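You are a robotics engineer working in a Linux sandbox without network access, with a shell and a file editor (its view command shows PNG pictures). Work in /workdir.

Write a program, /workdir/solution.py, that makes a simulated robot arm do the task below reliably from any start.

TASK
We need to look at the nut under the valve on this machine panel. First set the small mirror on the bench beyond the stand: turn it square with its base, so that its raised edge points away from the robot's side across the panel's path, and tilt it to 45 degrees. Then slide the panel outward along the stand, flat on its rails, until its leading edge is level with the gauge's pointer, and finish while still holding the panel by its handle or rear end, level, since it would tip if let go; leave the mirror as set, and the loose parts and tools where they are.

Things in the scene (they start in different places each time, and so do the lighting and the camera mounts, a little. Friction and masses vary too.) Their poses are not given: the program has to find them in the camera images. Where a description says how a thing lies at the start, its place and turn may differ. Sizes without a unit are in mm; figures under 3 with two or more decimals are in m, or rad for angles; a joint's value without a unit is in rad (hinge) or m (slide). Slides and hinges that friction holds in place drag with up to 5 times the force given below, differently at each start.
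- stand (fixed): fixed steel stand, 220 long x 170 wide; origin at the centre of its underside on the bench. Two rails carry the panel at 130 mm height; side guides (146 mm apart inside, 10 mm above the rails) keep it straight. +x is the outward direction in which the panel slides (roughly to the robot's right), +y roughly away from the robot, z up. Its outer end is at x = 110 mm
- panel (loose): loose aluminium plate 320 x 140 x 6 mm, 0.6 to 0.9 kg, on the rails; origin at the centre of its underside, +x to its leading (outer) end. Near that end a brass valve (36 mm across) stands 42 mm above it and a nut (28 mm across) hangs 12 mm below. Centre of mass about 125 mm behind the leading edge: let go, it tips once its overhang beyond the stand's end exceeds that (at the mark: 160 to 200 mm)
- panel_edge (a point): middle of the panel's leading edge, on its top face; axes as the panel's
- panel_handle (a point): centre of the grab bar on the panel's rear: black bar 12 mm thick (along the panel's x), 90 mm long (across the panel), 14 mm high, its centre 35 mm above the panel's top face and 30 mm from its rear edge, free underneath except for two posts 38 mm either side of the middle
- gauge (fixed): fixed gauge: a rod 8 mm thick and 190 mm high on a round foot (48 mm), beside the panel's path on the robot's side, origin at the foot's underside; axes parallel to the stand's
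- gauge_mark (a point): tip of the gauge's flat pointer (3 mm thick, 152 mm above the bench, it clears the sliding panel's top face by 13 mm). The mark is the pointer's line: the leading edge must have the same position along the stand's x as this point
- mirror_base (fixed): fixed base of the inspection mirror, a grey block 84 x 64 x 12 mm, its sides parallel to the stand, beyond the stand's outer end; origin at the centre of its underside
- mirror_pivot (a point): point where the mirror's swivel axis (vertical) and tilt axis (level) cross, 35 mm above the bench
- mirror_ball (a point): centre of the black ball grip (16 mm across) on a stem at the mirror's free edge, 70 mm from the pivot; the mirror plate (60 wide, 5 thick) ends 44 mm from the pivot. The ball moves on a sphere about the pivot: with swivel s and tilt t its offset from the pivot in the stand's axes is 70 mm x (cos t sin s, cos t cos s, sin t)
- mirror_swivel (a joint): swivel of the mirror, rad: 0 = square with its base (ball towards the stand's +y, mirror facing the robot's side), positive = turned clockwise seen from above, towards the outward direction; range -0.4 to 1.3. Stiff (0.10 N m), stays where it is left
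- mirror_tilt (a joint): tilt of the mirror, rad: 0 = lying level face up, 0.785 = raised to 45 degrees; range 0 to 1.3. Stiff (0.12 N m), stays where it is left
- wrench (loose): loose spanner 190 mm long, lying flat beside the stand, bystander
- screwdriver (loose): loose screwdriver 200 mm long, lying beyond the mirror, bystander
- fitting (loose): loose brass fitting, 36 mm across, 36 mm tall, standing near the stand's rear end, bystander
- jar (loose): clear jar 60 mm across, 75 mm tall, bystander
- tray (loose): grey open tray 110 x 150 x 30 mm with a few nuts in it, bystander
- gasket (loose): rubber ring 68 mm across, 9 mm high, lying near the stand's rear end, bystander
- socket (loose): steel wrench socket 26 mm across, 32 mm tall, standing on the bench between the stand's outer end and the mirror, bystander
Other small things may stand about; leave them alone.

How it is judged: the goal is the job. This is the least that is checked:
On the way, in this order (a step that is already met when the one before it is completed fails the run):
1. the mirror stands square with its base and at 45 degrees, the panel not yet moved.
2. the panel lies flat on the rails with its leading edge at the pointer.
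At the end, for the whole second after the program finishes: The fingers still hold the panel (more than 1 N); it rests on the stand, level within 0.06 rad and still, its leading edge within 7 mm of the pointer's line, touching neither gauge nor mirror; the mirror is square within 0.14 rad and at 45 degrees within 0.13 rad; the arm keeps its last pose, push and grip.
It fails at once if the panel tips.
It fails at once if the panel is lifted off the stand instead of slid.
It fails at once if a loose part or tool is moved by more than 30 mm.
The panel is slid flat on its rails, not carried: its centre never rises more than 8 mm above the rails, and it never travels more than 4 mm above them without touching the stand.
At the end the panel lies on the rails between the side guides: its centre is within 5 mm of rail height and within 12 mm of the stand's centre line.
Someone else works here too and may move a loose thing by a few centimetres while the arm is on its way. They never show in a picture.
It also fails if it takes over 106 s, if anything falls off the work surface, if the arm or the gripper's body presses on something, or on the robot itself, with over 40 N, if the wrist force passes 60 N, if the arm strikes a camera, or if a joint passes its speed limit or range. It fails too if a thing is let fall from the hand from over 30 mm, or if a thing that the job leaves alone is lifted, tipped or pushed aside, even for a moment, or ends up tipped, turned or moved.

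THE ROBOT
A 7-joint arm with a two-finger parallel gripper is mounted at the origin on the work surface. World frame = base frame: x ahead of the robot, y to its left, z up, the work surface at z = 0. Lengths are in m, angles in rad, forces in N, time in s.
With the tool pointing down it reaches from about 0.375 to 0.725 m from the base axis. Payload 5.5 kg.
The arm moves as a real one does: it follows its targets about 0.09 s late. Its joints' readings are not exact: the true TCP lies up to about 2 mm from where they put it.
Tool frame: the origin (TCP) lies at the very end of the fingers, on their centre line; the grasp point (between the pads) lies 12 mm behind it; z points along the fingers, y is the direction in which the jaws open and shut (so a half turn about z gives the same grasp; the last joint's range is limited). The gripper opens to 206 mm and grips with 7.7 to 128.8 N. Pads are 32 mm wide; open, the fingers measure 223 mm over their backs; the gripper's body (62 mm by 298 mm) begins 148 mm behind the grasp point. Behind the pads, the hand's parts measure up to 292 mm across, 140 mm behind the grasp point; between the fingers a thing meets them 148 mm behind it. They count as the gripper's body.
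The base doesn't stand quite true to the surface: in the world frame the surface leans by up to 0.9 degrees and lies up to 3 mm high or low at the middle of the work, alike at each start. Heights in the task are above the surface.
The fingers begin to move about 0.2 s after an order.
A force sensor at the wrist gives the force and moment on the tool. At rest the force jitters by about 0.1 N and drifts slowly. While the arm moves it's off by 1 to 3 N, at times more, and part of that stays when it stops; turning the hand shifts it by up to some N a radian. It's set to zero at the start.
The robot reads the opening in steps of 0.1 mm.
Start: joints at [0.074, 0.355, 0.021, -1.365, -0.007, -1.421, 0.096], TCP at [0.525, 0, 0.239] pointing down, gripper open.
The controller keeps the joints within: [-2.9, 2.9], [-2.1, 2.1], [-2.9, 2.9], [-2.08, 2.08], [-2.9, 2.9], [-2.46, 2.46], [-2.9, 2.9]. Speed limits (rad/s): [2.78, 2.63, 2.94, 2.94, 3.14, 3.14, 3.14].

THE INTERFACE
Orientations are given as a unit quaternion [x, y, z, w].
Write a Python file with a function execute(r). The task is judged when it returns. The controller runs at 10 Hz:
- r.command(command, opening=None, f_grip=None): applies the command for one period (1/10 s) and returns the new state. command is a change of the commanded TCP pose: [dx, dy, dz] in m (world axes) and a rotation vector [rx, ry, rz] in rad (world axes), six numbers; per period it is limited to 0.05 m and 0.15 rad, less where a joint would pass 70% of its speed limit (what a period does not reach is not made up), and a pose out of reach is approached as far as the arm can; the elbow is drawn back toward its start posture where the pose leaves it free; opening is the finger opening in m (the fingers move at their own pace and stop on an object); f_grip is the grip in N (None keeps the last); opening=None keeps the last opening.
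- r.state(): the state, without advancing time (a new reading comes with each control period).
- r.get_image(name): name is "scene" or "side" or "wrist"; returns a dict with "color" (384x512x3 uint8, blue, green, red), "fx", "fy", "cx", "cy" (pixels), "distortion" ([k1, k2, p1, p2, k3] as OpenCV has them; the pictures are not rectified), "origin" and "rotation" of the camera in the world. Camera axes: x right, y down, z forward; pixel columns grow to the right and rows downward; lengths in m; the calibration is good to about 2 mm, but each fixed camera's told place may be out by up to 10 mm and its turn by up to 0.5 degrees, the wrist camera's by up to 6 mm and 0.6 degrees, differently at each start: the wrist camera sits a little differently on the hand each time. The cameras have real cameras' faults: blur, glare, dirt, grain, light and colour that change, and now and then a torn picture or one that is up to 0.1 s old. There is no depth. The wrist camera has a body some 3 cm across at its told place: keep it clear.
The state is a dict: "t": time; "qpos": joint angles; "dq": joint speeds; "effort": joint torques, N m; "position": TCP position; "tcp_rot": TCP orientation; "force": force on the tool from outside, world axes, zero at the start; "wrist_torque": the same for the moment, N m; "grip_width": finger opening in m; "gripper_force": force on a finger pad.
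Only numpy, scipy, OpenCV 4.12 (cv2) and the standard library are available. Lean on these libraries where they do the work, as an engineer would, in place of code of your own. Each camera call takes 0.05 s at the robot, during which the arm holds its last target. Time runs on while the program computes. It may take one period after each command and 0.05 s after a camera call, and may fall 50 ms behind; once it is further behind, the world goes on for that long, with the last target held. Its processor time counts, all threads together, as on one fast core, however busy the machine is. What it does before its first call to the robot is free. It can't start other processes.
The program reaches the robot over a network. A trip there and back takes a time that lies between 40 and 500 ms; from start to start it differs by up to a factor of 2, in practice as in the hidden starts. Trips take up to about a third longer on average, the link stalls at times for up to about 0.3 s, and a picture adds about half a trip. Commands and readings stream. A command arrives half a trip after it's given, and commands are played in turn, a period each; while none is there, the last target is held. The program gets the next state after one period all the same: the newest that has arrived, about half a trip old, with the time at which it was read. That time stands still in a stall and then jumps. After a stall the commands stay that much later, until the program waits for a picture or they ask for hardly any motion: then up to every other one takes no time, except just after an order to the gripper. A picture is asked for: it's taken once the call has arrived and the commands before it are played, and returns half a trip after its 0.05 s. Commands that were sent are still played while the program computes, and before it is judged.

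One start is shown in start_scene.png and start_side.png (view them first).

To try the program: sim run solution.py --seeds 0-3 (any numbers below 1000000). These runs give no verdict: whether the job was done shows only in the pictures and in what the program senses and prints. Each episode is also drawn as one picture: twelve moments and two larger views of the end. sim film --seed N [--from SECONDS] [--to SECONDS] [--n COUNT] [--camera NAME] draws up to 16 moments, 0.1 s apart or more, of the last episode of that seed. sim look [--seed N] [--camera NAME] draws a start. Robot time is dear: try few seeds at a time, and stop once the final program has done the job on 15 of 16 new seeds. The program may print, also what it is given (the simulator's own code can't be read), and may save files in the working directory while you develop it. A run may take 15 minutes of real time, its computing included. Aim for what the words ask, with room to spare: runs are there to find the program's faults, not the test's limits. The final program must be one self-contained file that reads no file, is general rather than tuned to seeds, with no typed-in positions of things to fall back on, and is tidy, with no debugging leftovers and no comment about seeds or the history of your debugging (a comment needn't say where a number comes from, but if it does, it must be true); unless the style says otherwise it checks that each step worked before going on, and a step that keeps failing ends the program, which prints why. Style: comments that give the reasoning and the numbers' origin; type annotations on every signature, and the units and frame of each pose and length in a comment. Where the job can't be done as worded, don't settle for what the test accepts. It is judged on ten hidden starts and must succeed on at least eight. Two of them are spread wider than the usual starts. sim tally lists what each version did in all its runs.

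View /workdir/start_scene.png

View /workdir/start_side.png

```bash
cd /workdir; ls -la; sim --help; sim run --help; sim look --help; sim film --help; nproc; python3 -c "import cv2,scipy,numpy;print(cv2.__version__,scipy.__version__,numpy.__version__)"; python3 -c "import matplotlib"
```

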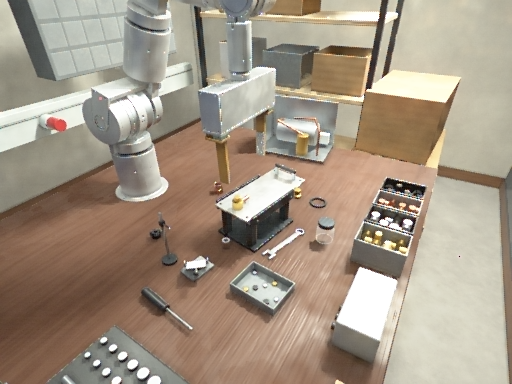

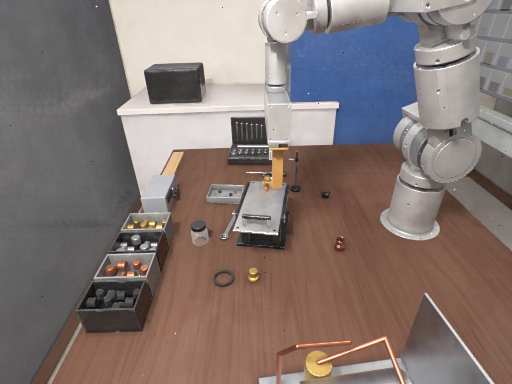

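```text
total 552
drwxr-xr-x  3 agent agent   4096 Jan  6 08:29 .
drwxr-xr-x 23 root  root    4096 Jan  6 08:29 ..
drwxr-xr-x  2 agent agent   4096 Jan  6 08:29 pics
-rw-r--r--  1 agent agent 285267 Jan  1  1970 start_scene.png
-rw-r--r--  1 agent agent 264939 Jan  1  1970 start_side.png
usage: sim [-h] {run,look,film,tally} ...

positional arguments:
  {run,look,film,tally}

options:
  -h, --help            show this help message and exit
usage: sim run [-h] [--seeds SEEDS] [--film] program

positional arguments:
  program

options:
  -h, --help     show this help message and exit
  --seeds SEEDS
  --film
usage: sim look [-h] [--seed SEED] [--camera CAMERA]

options:
  -h, --help       show this help message and exit
  --seed SEED
  --camera CAMERA
usage: sim film [-h] [--seed SEED] [--from START] [--to STOP] [--n N]
                [--camera CAMERA]

options:
  -h, --help       show this help message and exit
  --seed SEED
  --from START
  --to STOP
  --n N
  --camera CAMERA
4
4.12.0 1.16.1 2.3.5
Traceback (most recent call last):
  File "<string>", line 1, in <module>
    import matplotlib
ModuleNotFoundError: No module named 'matplotlib'
```

```bash
cd /workdir; for s in 0 1 2; do for c in scene side wrist; do sim look --seed $s --camera $c; done; done; ls pics; sim tally
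```

```text
picture: /workdir/pics/look_1.png
picture: /workdir/pics/look_2.png
picture: /workdir/pics/look_3.png
picture: /workdir/pics/look_4.png
picture: /workdir/pics/look_5.png
picture: /workdir/pics/look_6.png
picture: /workdir/pics/look_7.png
picture: /workdir/pics/look_8.png
picture: /workdir/pics/look_9.png
look_1.png
look_2.png
look_3.png
look_4.png
look_5.png
look_6.png
look_7.png
look_8.png
look_9.png
no runs yet
```

```bash
cd /workdir; python3 -c "
import cv2,numpy as np
im=[cv2.imread(f'pics/look_{i}.png') for i in range(1,10)]
print([i.shape for i in im])
cv2.imwrite('m.png',np.vstack([np.hstack(im[3*i:3*i+3]) for i in range(3)]))"
```

View /workdir/m.png

```text
[(384, 512, 3), (384, 512, 3), (384, 512, 3), (384, 512, 3), (384, 512, 3), (384, 512, 3), (384, 512, 3), (384, 512, 3), (384, 512, 3)]
```

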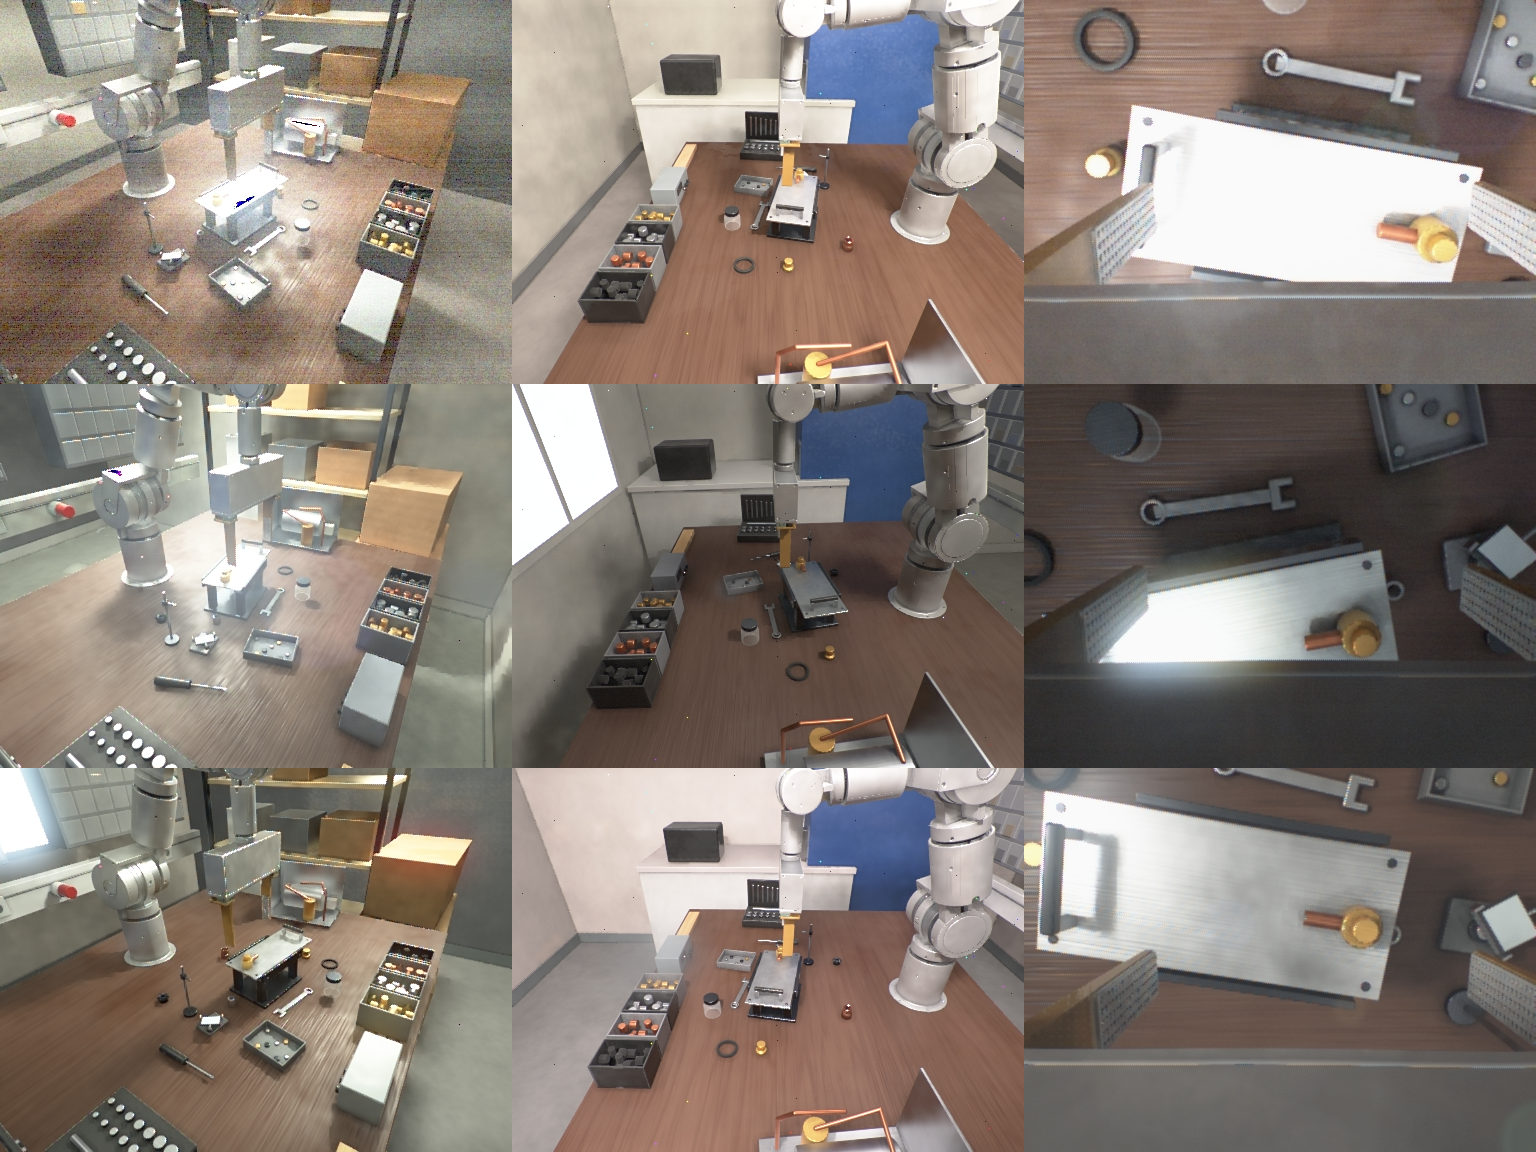

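```bash
cd /workdir; mkdir -p dev data; cat > dev/e0.py <<'E'
import numpy as np, pickle, time
from scipy.spatial.transform import Rotation as Ro
np.set_printoptions(precision=4,suppress=True)
def execute(r):
    s=r.state(); print(s)
    for n in ['scene','side','wrist']:
        im=r.get_image(n); print(n,{k:v for k,v in im.items() if k!='color'}, r.state()['t'])
    R=Ro.from_quat(s['tcp_rot']).as_matrix(); print(R)
    Rc=np.array(im['rotation']); 
    if Rc.size==4: Rc=Ro.from_quat(Rc).as_matrix()
    print(R.T@(np.array(im['origin'])-s['position']), R.T@Rc)
    for i in range(25):
        s=r.command([0,0,0.02 if i<5 else 0,0,0,0], opening=0.02 if i==10 else None); print(s['t'],s['position'],s['force'],s['grip_width'])
E
sim run dev/e0.py --seeds 0
```

```text
seed 0: ran (5.91 s)
  peaks (forces smoothed over 0.04 s; joint_speed as a share of its limit): {'wrist_N': 3.82, 'joint_speed': 0.19}
  printed:
    {'t': 0.0, 'qpos': array([ 0.0745,  0.3552,  0.0213, -1.3659, -0.0073, -1.4215,  0.0955]), 'dq': array([-0.0039, -0.0016, -0.0032,  0.    ,  0.0018,  0.0057,  0.0006]), 'effort': array([ -0.751 , -63.4125,  -3.829 ,  28.9319,  -2.1984,   0.069 ,
             0.0221]), 'position': array([0.5246, 0.0001, 0.2381]), 'tcp_rot': array([ 1.    ,  0.    , -0.0005, -0.    ]), 'force': array([0., 0., 0.]), 'wrist_torque': array([-0.0016, -0.0011, -0.0025]), 'gripper_force': 0.0, 'grip_width': 0.205613}
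    scene {'fx': 327.36, 'fy': 327.36, 'cx': 257.98, 'cy': 202.62, 'distortion': array([0.0384, 0.    , 0.    , 0.    , 0.    ]), 'origin': array([ 1.0367, -0.8094,  0.7382]), 'rotation': array([ 0.8493,  0.2332, -0.1282, -0.4558])} 0.425
    side {'fx': 314.16, 'fy': 313.648, 'cx': 259.56399999999996, 'cy': 193.81199999999998, 'distortion': array([-0.054 ,  0.0604, -0.0001,  0.0004, -0.0197]), 'origin': array([0.5868, 0.9405, 0.7347]), 'rotation': array([-0.0077,  0.8782, -0.4781, -0.0138])} 1.0667
    wrist {'fx': 393.6, 'fy': 393.6, 'cx': 255.58, 'cy': 167.1, 'distortion': array([ 0.16, -0.22,  0.  ,  0.  ,  0.  ]), 'origin': array([0.5975, 0.0184, 0.4934]), 'rotation': array([-0.7036,  0.7038,  0.0696, -0.0691])} 1.7083
    [[ 1.      0.     -0.001 ]
     [ 0.     -1.      0.0001]
     [-0.001  -0.0001 -1.    ]]
    [ 0.0727 -0.0184 -0.2554] [[-0.0004 -0.9809 -0.1943]
     [ 1.     -0.0003 -0.0006]
     [ 0.0006 -0.1943  0.9809]]
    1.75 [0.5246 0.0001 0.2381] [ 0.3454  0.042  -0.1784] 0.205613
    1.85 [0.5246 0.0001 0.2381] [ 0.1946  0.324  -0.0853] 0.205613
    1.925 [0.5246 0.0001 0.2381] [ 0.2787  0.0769 -0.11  ] 0.205613
    2.025 [0.5246 0.0001 0.2381] [-0.0686  0.1565 -0.0247] 0.205613
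    2.2167 [ 0.5214 -0.0002  0.2412] [-1.1104 -0.4653 -3.9603] 0.205613
    2.3 [0.5192 0.0005 0.2546] [-1.3844  0.5739 -1.4315] 0.205613
    2.4083 [0.5237 0.0018 0.2794] [0.9785 0.19   0.115 ] 0.205613
    2.5083 [0.525  0.002  0.3008] [-0.5195 -0.3825 -0.2323] 0.205613
    2.5667 [0.5248 0.0019 0.3124] [ 0.0321 -0.1453  0.2473] 0.205613
    2.6667 [0.5253 0.0019 0.332 ] [-1.746   0.0359  2.6745] 0.205613
    2.7417 [0.5296 0.0023 0.34  ] [1.543  0.7516 3.116 ] 0.205613
    2.8417 [0.5279 0.0014 0.3391] [ 0.1488 -0.1001 -0.0827] 0.205613
    2.9833 [0.5239 0.0003 0.3362] [-0.3027  0.0749 -0.5341] 0.205613
    3.0417 [0.5239 0.0003 0.3362] [ 0.0335  0.3419 -0.2973] 0.205613
    3.1417 [0.5239 0.0003 0.3366] [ 0.204   0.1093 -0.1113] 0.205613
    3.3083 [ 0.5238 -0.      0.3373] [ 0.0752 -0.0387 -0.2672] 0.205232
    3.3417 [ 0.5238 -0.0001  0.3374] [-0.031  -0.0499 -0.1201] 0.201422
    3.4417 [ 0.5239 -0.0001  0.3375] [-0.1083  0.0521 -0.2148] 0.179959
    3.5417 [ 0.5244 -0.      0.3379] [-0.1032  0.1182 -0.215 ] 0.154813
    3.6417 [0.5248 0.     0.3382] [-0.1447 -0.0958 -0.3513] 0.12928599999999998
    3.7833 [0.5249 0.     0.3384] [-0.195  -0.195  -0.3722] 0.09296399999999999
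    3.9083 [0.525  0.     0.3385] [-0.041   0.1691 -0.4492] 0.06096
    4.0167 [0.525  0.     0.3385] [-0.3897  0.1259 -0.3446] 0.033274
    4.1167 [0.525  0.     0.3385] [-0.0989 -0.0297 -0.2496] 0.021589999999999998
    4.1417 [0.525  0.     0.3385] [-0.3312 -0.0293 -0.3677] 0.020954999999999998
seed 0 drawn, picture: /workdir/pics/film_1_0.png
1 run
```

```bash
cd /workdir; cat > dev/e1.py <<'E'
import numpy as np, pickle, time, os
from scipy.spatial.transform import Rotation as Ro
np.set_printoptions(precision=4,suppress=True)
D=Ro.from_quat([1,0,0,0])
def execute(r):
    s=r.state(); P=[np.array(s['position']),Ro.from_quat(s['tcp_rot'])]
    out=[]
    def go(p,yaw):
        p=np.array(p);R=Ro.from_rotvec([0,0,yaw])*D
        d=p-P[0]; w=(R*P[1].inv()).as_rotvec()
        n=int(max(np.linalg.norm(d)/0.018,np.linalg.norm(w)/0.06,5))
        u=np.linspace(0,1,n+1); u=(1-np.cos(np.pi*u))/2
        for k in np.diff(u): r.command(np.r_[d*k,w*k])
        for k in range(4): r.command(np.zeros(6))
        P[:]=p,R
    def snap(n):
        im=r.get_image(n); s=r.command(np.zeros(6)); out.append((n,im,s)); print(n,s['t'],s['position'],s['qpos'])
    snap('wrist')
    go([0.53,0.03,0.40],0);snap('wrist')
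    go([0.53,-0.17,0.40],0);snap('wrist');snap('scene');snap('side')
    go([0.50,-0.25,0.22],0);snap('wrist')
    go([0.52,-0.25,0.22],-1.57);snap('wrist')
    go([0.52,-0.22,0.22],0);
    go([0.52,-0.25,0.22],1.57);snap('wrist')
    k=len(os.listdir('data'))
    pickle.dump(out,open(f'data/e1_{k}.pkl','wb'))
E
sim run dev/e1.py --seeds 0-2; ls data
python3 -c "
import cv2,numpy as np,pickle,glob
for i,f in enumerate(sorted(glob.glob('data/e1*'))):
    im=[o[1]['color'] for o in pickle.load(open(f,'rb'))]; im=[im[k] for k in (1,2,3,5,6,7)]
    cv2.imwrite(f'm{i}.png',np.vstack([np.hstack(im[3*i:3*i+3]) for i in range(2)]))"
```

```text
seed 0: ran (21.02 s)
  peaks (forces smoothed over 0.04 s; joint_speed as a share of its limit): {'wrist_N': 4.15, 'joint_speed': 0.3}
  printed:
    wrist 0.5083 [0.5246 0.0001 0.2381] [ 0.0745  0.3552  0.0213 -1.3659 -0.0073 -1.4215  0.0955]
    wrist 2.5333 [0.5301 0.0299 0.4002] [ 0.0665  0.3745  0.1425 -0.8815 -0.0548 -1.8883  0.1822]
    wrist 4.8417 [ 0.5306 -0.1694  0.3999] [-0.2921  0.4506  0.1424 -0.7632 -0.0656 -1.931  -0.1886]
    scene 5.6667 [ 0.5301 -0.1702  0.4004] [-0.2944  0.449   0.1442 -0.7643 -0.0667 -1.931  -0.1874]
    side 6.4 [ 0.5303 -0.1697  0.4001] [-0.2953  0.449   0.1474 -0.765  -0.0677 -1.931  -0.1868]
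    wrist 8.7167 [ 0.4997 -0.2508  0.2205] [-0.3965  0.4357  0.0244 -1.2944 -0.0111 -1.411  -0.3717]
    wrist 12.4833 [ 0.5207 -0.2499  0.2204] [-0.3085  0.5107 -0.1    -1.1918  0.0491 -1.4406  1.1679]
    wrist 19.3417 [ 0.5205 -0.2503  0.2205] [-0.5253  0.4295  0.2489 -1.2951 -0.1035 -1.4296 -1.8535]
seed 1: ran (21.12 s)
  peaks (forces smoothed over 0.04 s; joint_speed as a share of its limit): {'wrist_N': 4.12, 'joint_speed': 0.3}
  printed:
    wrist 0.5417 [0.5246 0.0001 0.2381] [ 0.0745  0.3552  0.0213 -1.3659 -0.0073 -1.4215  0.0955]
    wrist 2.5667 [0.5302 0.0299 0.4003] [ 0.0665  0.3744  0.1426 -0.8813 -0.0548 -1.8883  0.1822]
    wrist 4.9333 [ 0.531  -0.1687  0.4001] [-0.2909  0.4505  0.1424 -0.7629 -0.0655 -1.9309 -0.1886]
    scene 5.6 [ 0.5301 -0.1703  0.4005] [-0.2945  0.449   0.1442 -0.7643 -0.0669 -1.9309 -0.1874]
    side 6.4583 [ 0.5304 -0.1697  0.4001] [-0.2953  0.449   0.1474 -0.765  -0.0677 -1.9309 -0.1868]
    wrist 8.775 [ 0.4996 -0.2505  0.2203] [-0.3965  0.4356  0.0248 -1.2949 -0.0112 -1.411  -0.3716]
    wrist 12.5833 [ 0.5207 -0.2499  0.2204] [-0.3085  0.5107 -0.1    -1.1918  0.0491 -1.4406  1.1679]
    wrist 19.3917 [ 0.5205 -0.2503  0.2205] [-0.5252  0.4294  0.2489 -1.2951 -0.1036 -1.4296 -1.8535]
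seed 2: ran (22.92 s)
  peaks (forces smoothed over 0.04 s; joint_speed as a share of its limit): {'wrist_N': 2.86, 'joint_speed': 0.3}
  printed:
    wrist 0.7417 [0.5246 0.0001 0.2381] [ 0.0745  0.3552  0.0213 -1.3659 -0.0073 -1.4215  0.0955]
    wrist 2.9167 [0.5301 0.0299 0.4002] [ 0.0665  0.3746  0.1425 -0.8814 -0.0549 -1.8883  0.1822]
    wrist 5.5833 [ 0.5308 -0.1692  0.4004] [-0.2918  0.4499  0.1424 -0.763  -0.0655 -1.9309 -0.1884]
    scene 6.525 [ 0.53   -0.1704  0.4005] [-0.2945  0.4489  0.1442 -0.7644 -0.0669 -1.9309 -0.1874]
    side 7.4083 [ 0.5306 -0.1697  0.4004] [-0.2952  0.4489  0.1473 -0.7644 -0.0675 -1.9309 -0.1868]
    wrist 10.0583 [ 0.5003 -0.2507  0.2207] [-0.3965  0.4359  0.0245 -1.2934 -0.0106 -1.4109 -0.3719]
    wrist 14.0417 [ 0.5208 -0.2498  0.2205] [-0.3085  0.5106 -0.0998 -1.1916  0.049  -1.4407  1.1679]
    wrist 21.1083 [ 0.5205 -0.2502  0.2204] [-0.5252  0.4294  0.2489 -1.2951 -0.1034 -1.4297 -1.8535]
seed 0 drawn, picture: /workdir/pics/film_4_0.png
seed 1 drawn, picture: /workdir/pics/film_4_1.png
seed 2 drawn, picture: /workdir/pics/film_4_2.png
3 run
e1_0.pkl
e1_1.pkl
e1_2.pkl
```

View /workdir/m0.png

View /workdir/m1.png

View /workdir/m2.png

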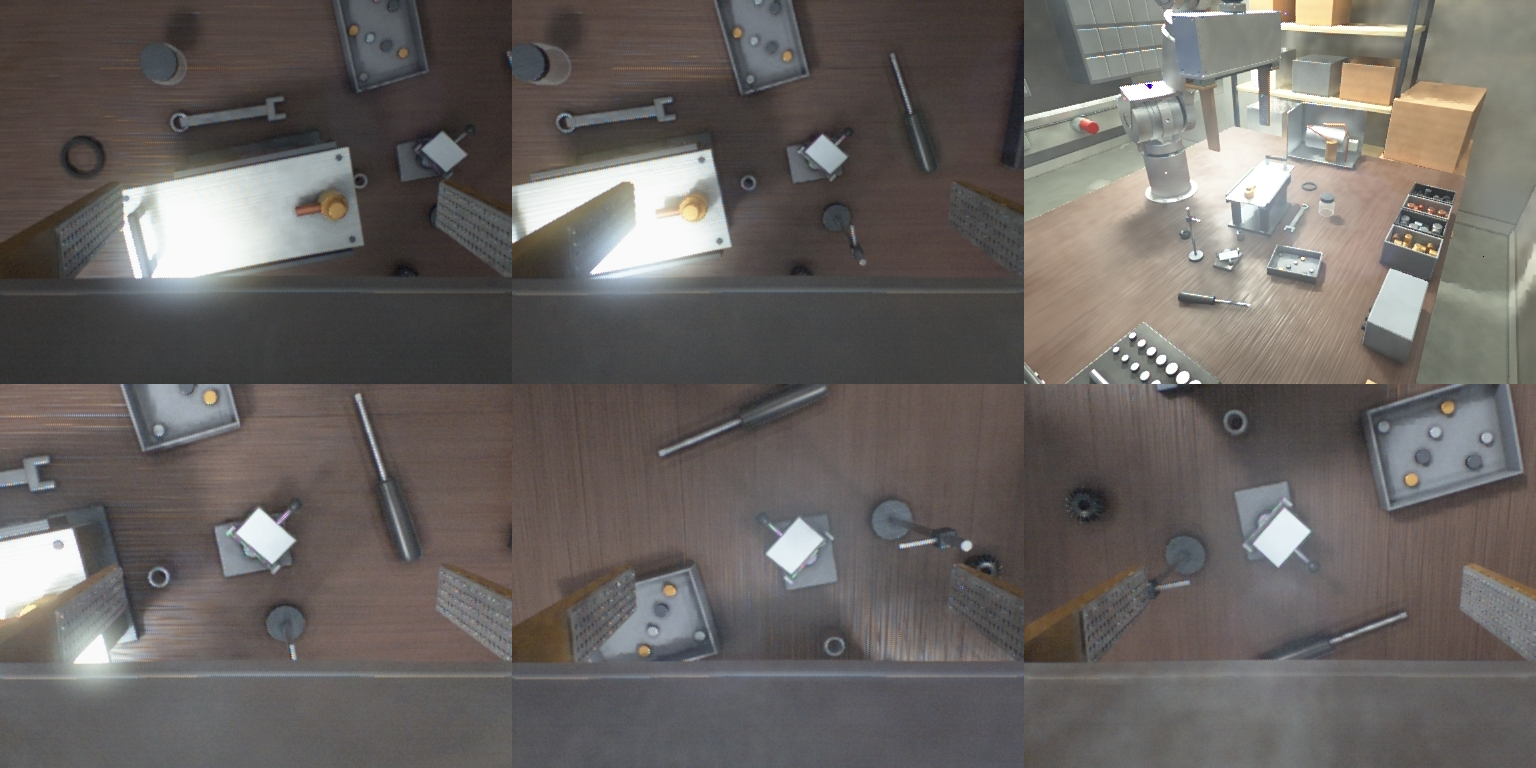

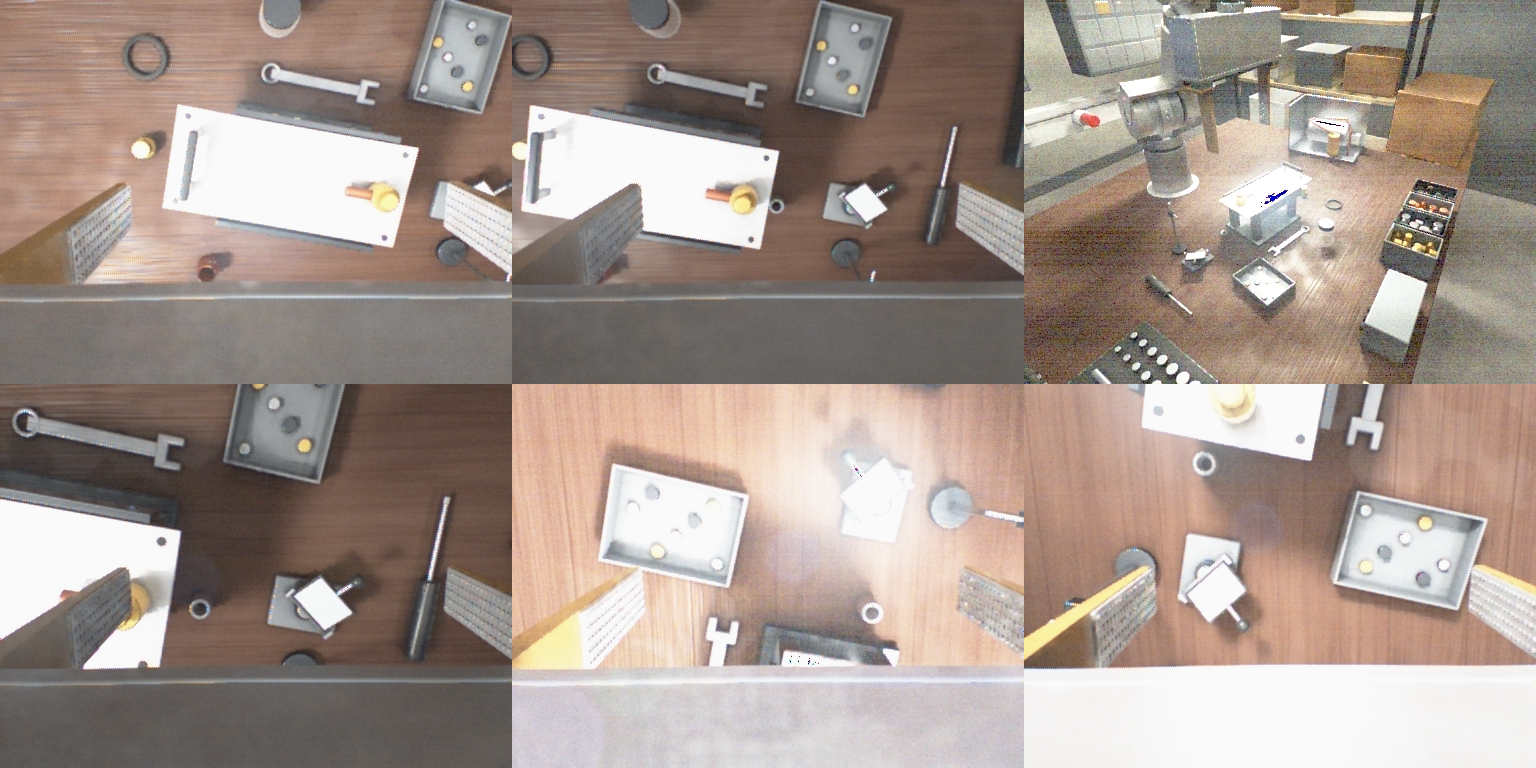

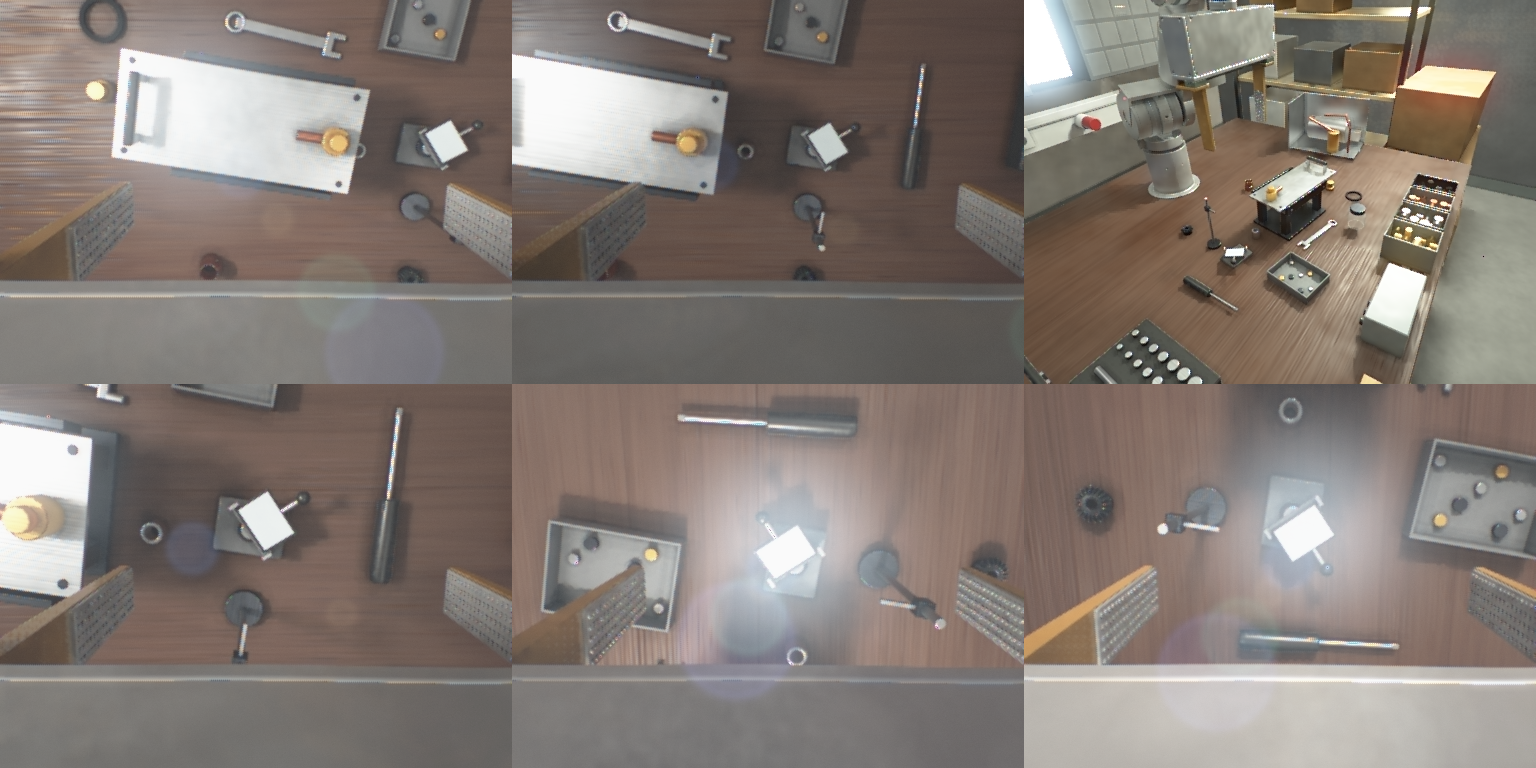

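```bash
cd /workdir; python3 -c "
import cv2,numpy as np,pickle,glob
L=lambda i,k:pickle.load(open(f'data/e1_{i}.pkl','rb'))[k][1]['color']
def c(i,k,x,y): return cv2.resize(L(i,k)[y-64:y+64,x-64:x+64],None,fx=4,fy=4,interpolation=cv2.INTER_CUBIC)
cv2.imwrite('m.png',np.vstack([np.hstack([c(0,5,260,155),c(0,6,285,165),c(1,5,320,215)]),np.hstack([c(2,5,262,140),c(0,6,410,150),c(2,7,170,130)])]))"
```

View /workdir/m.png

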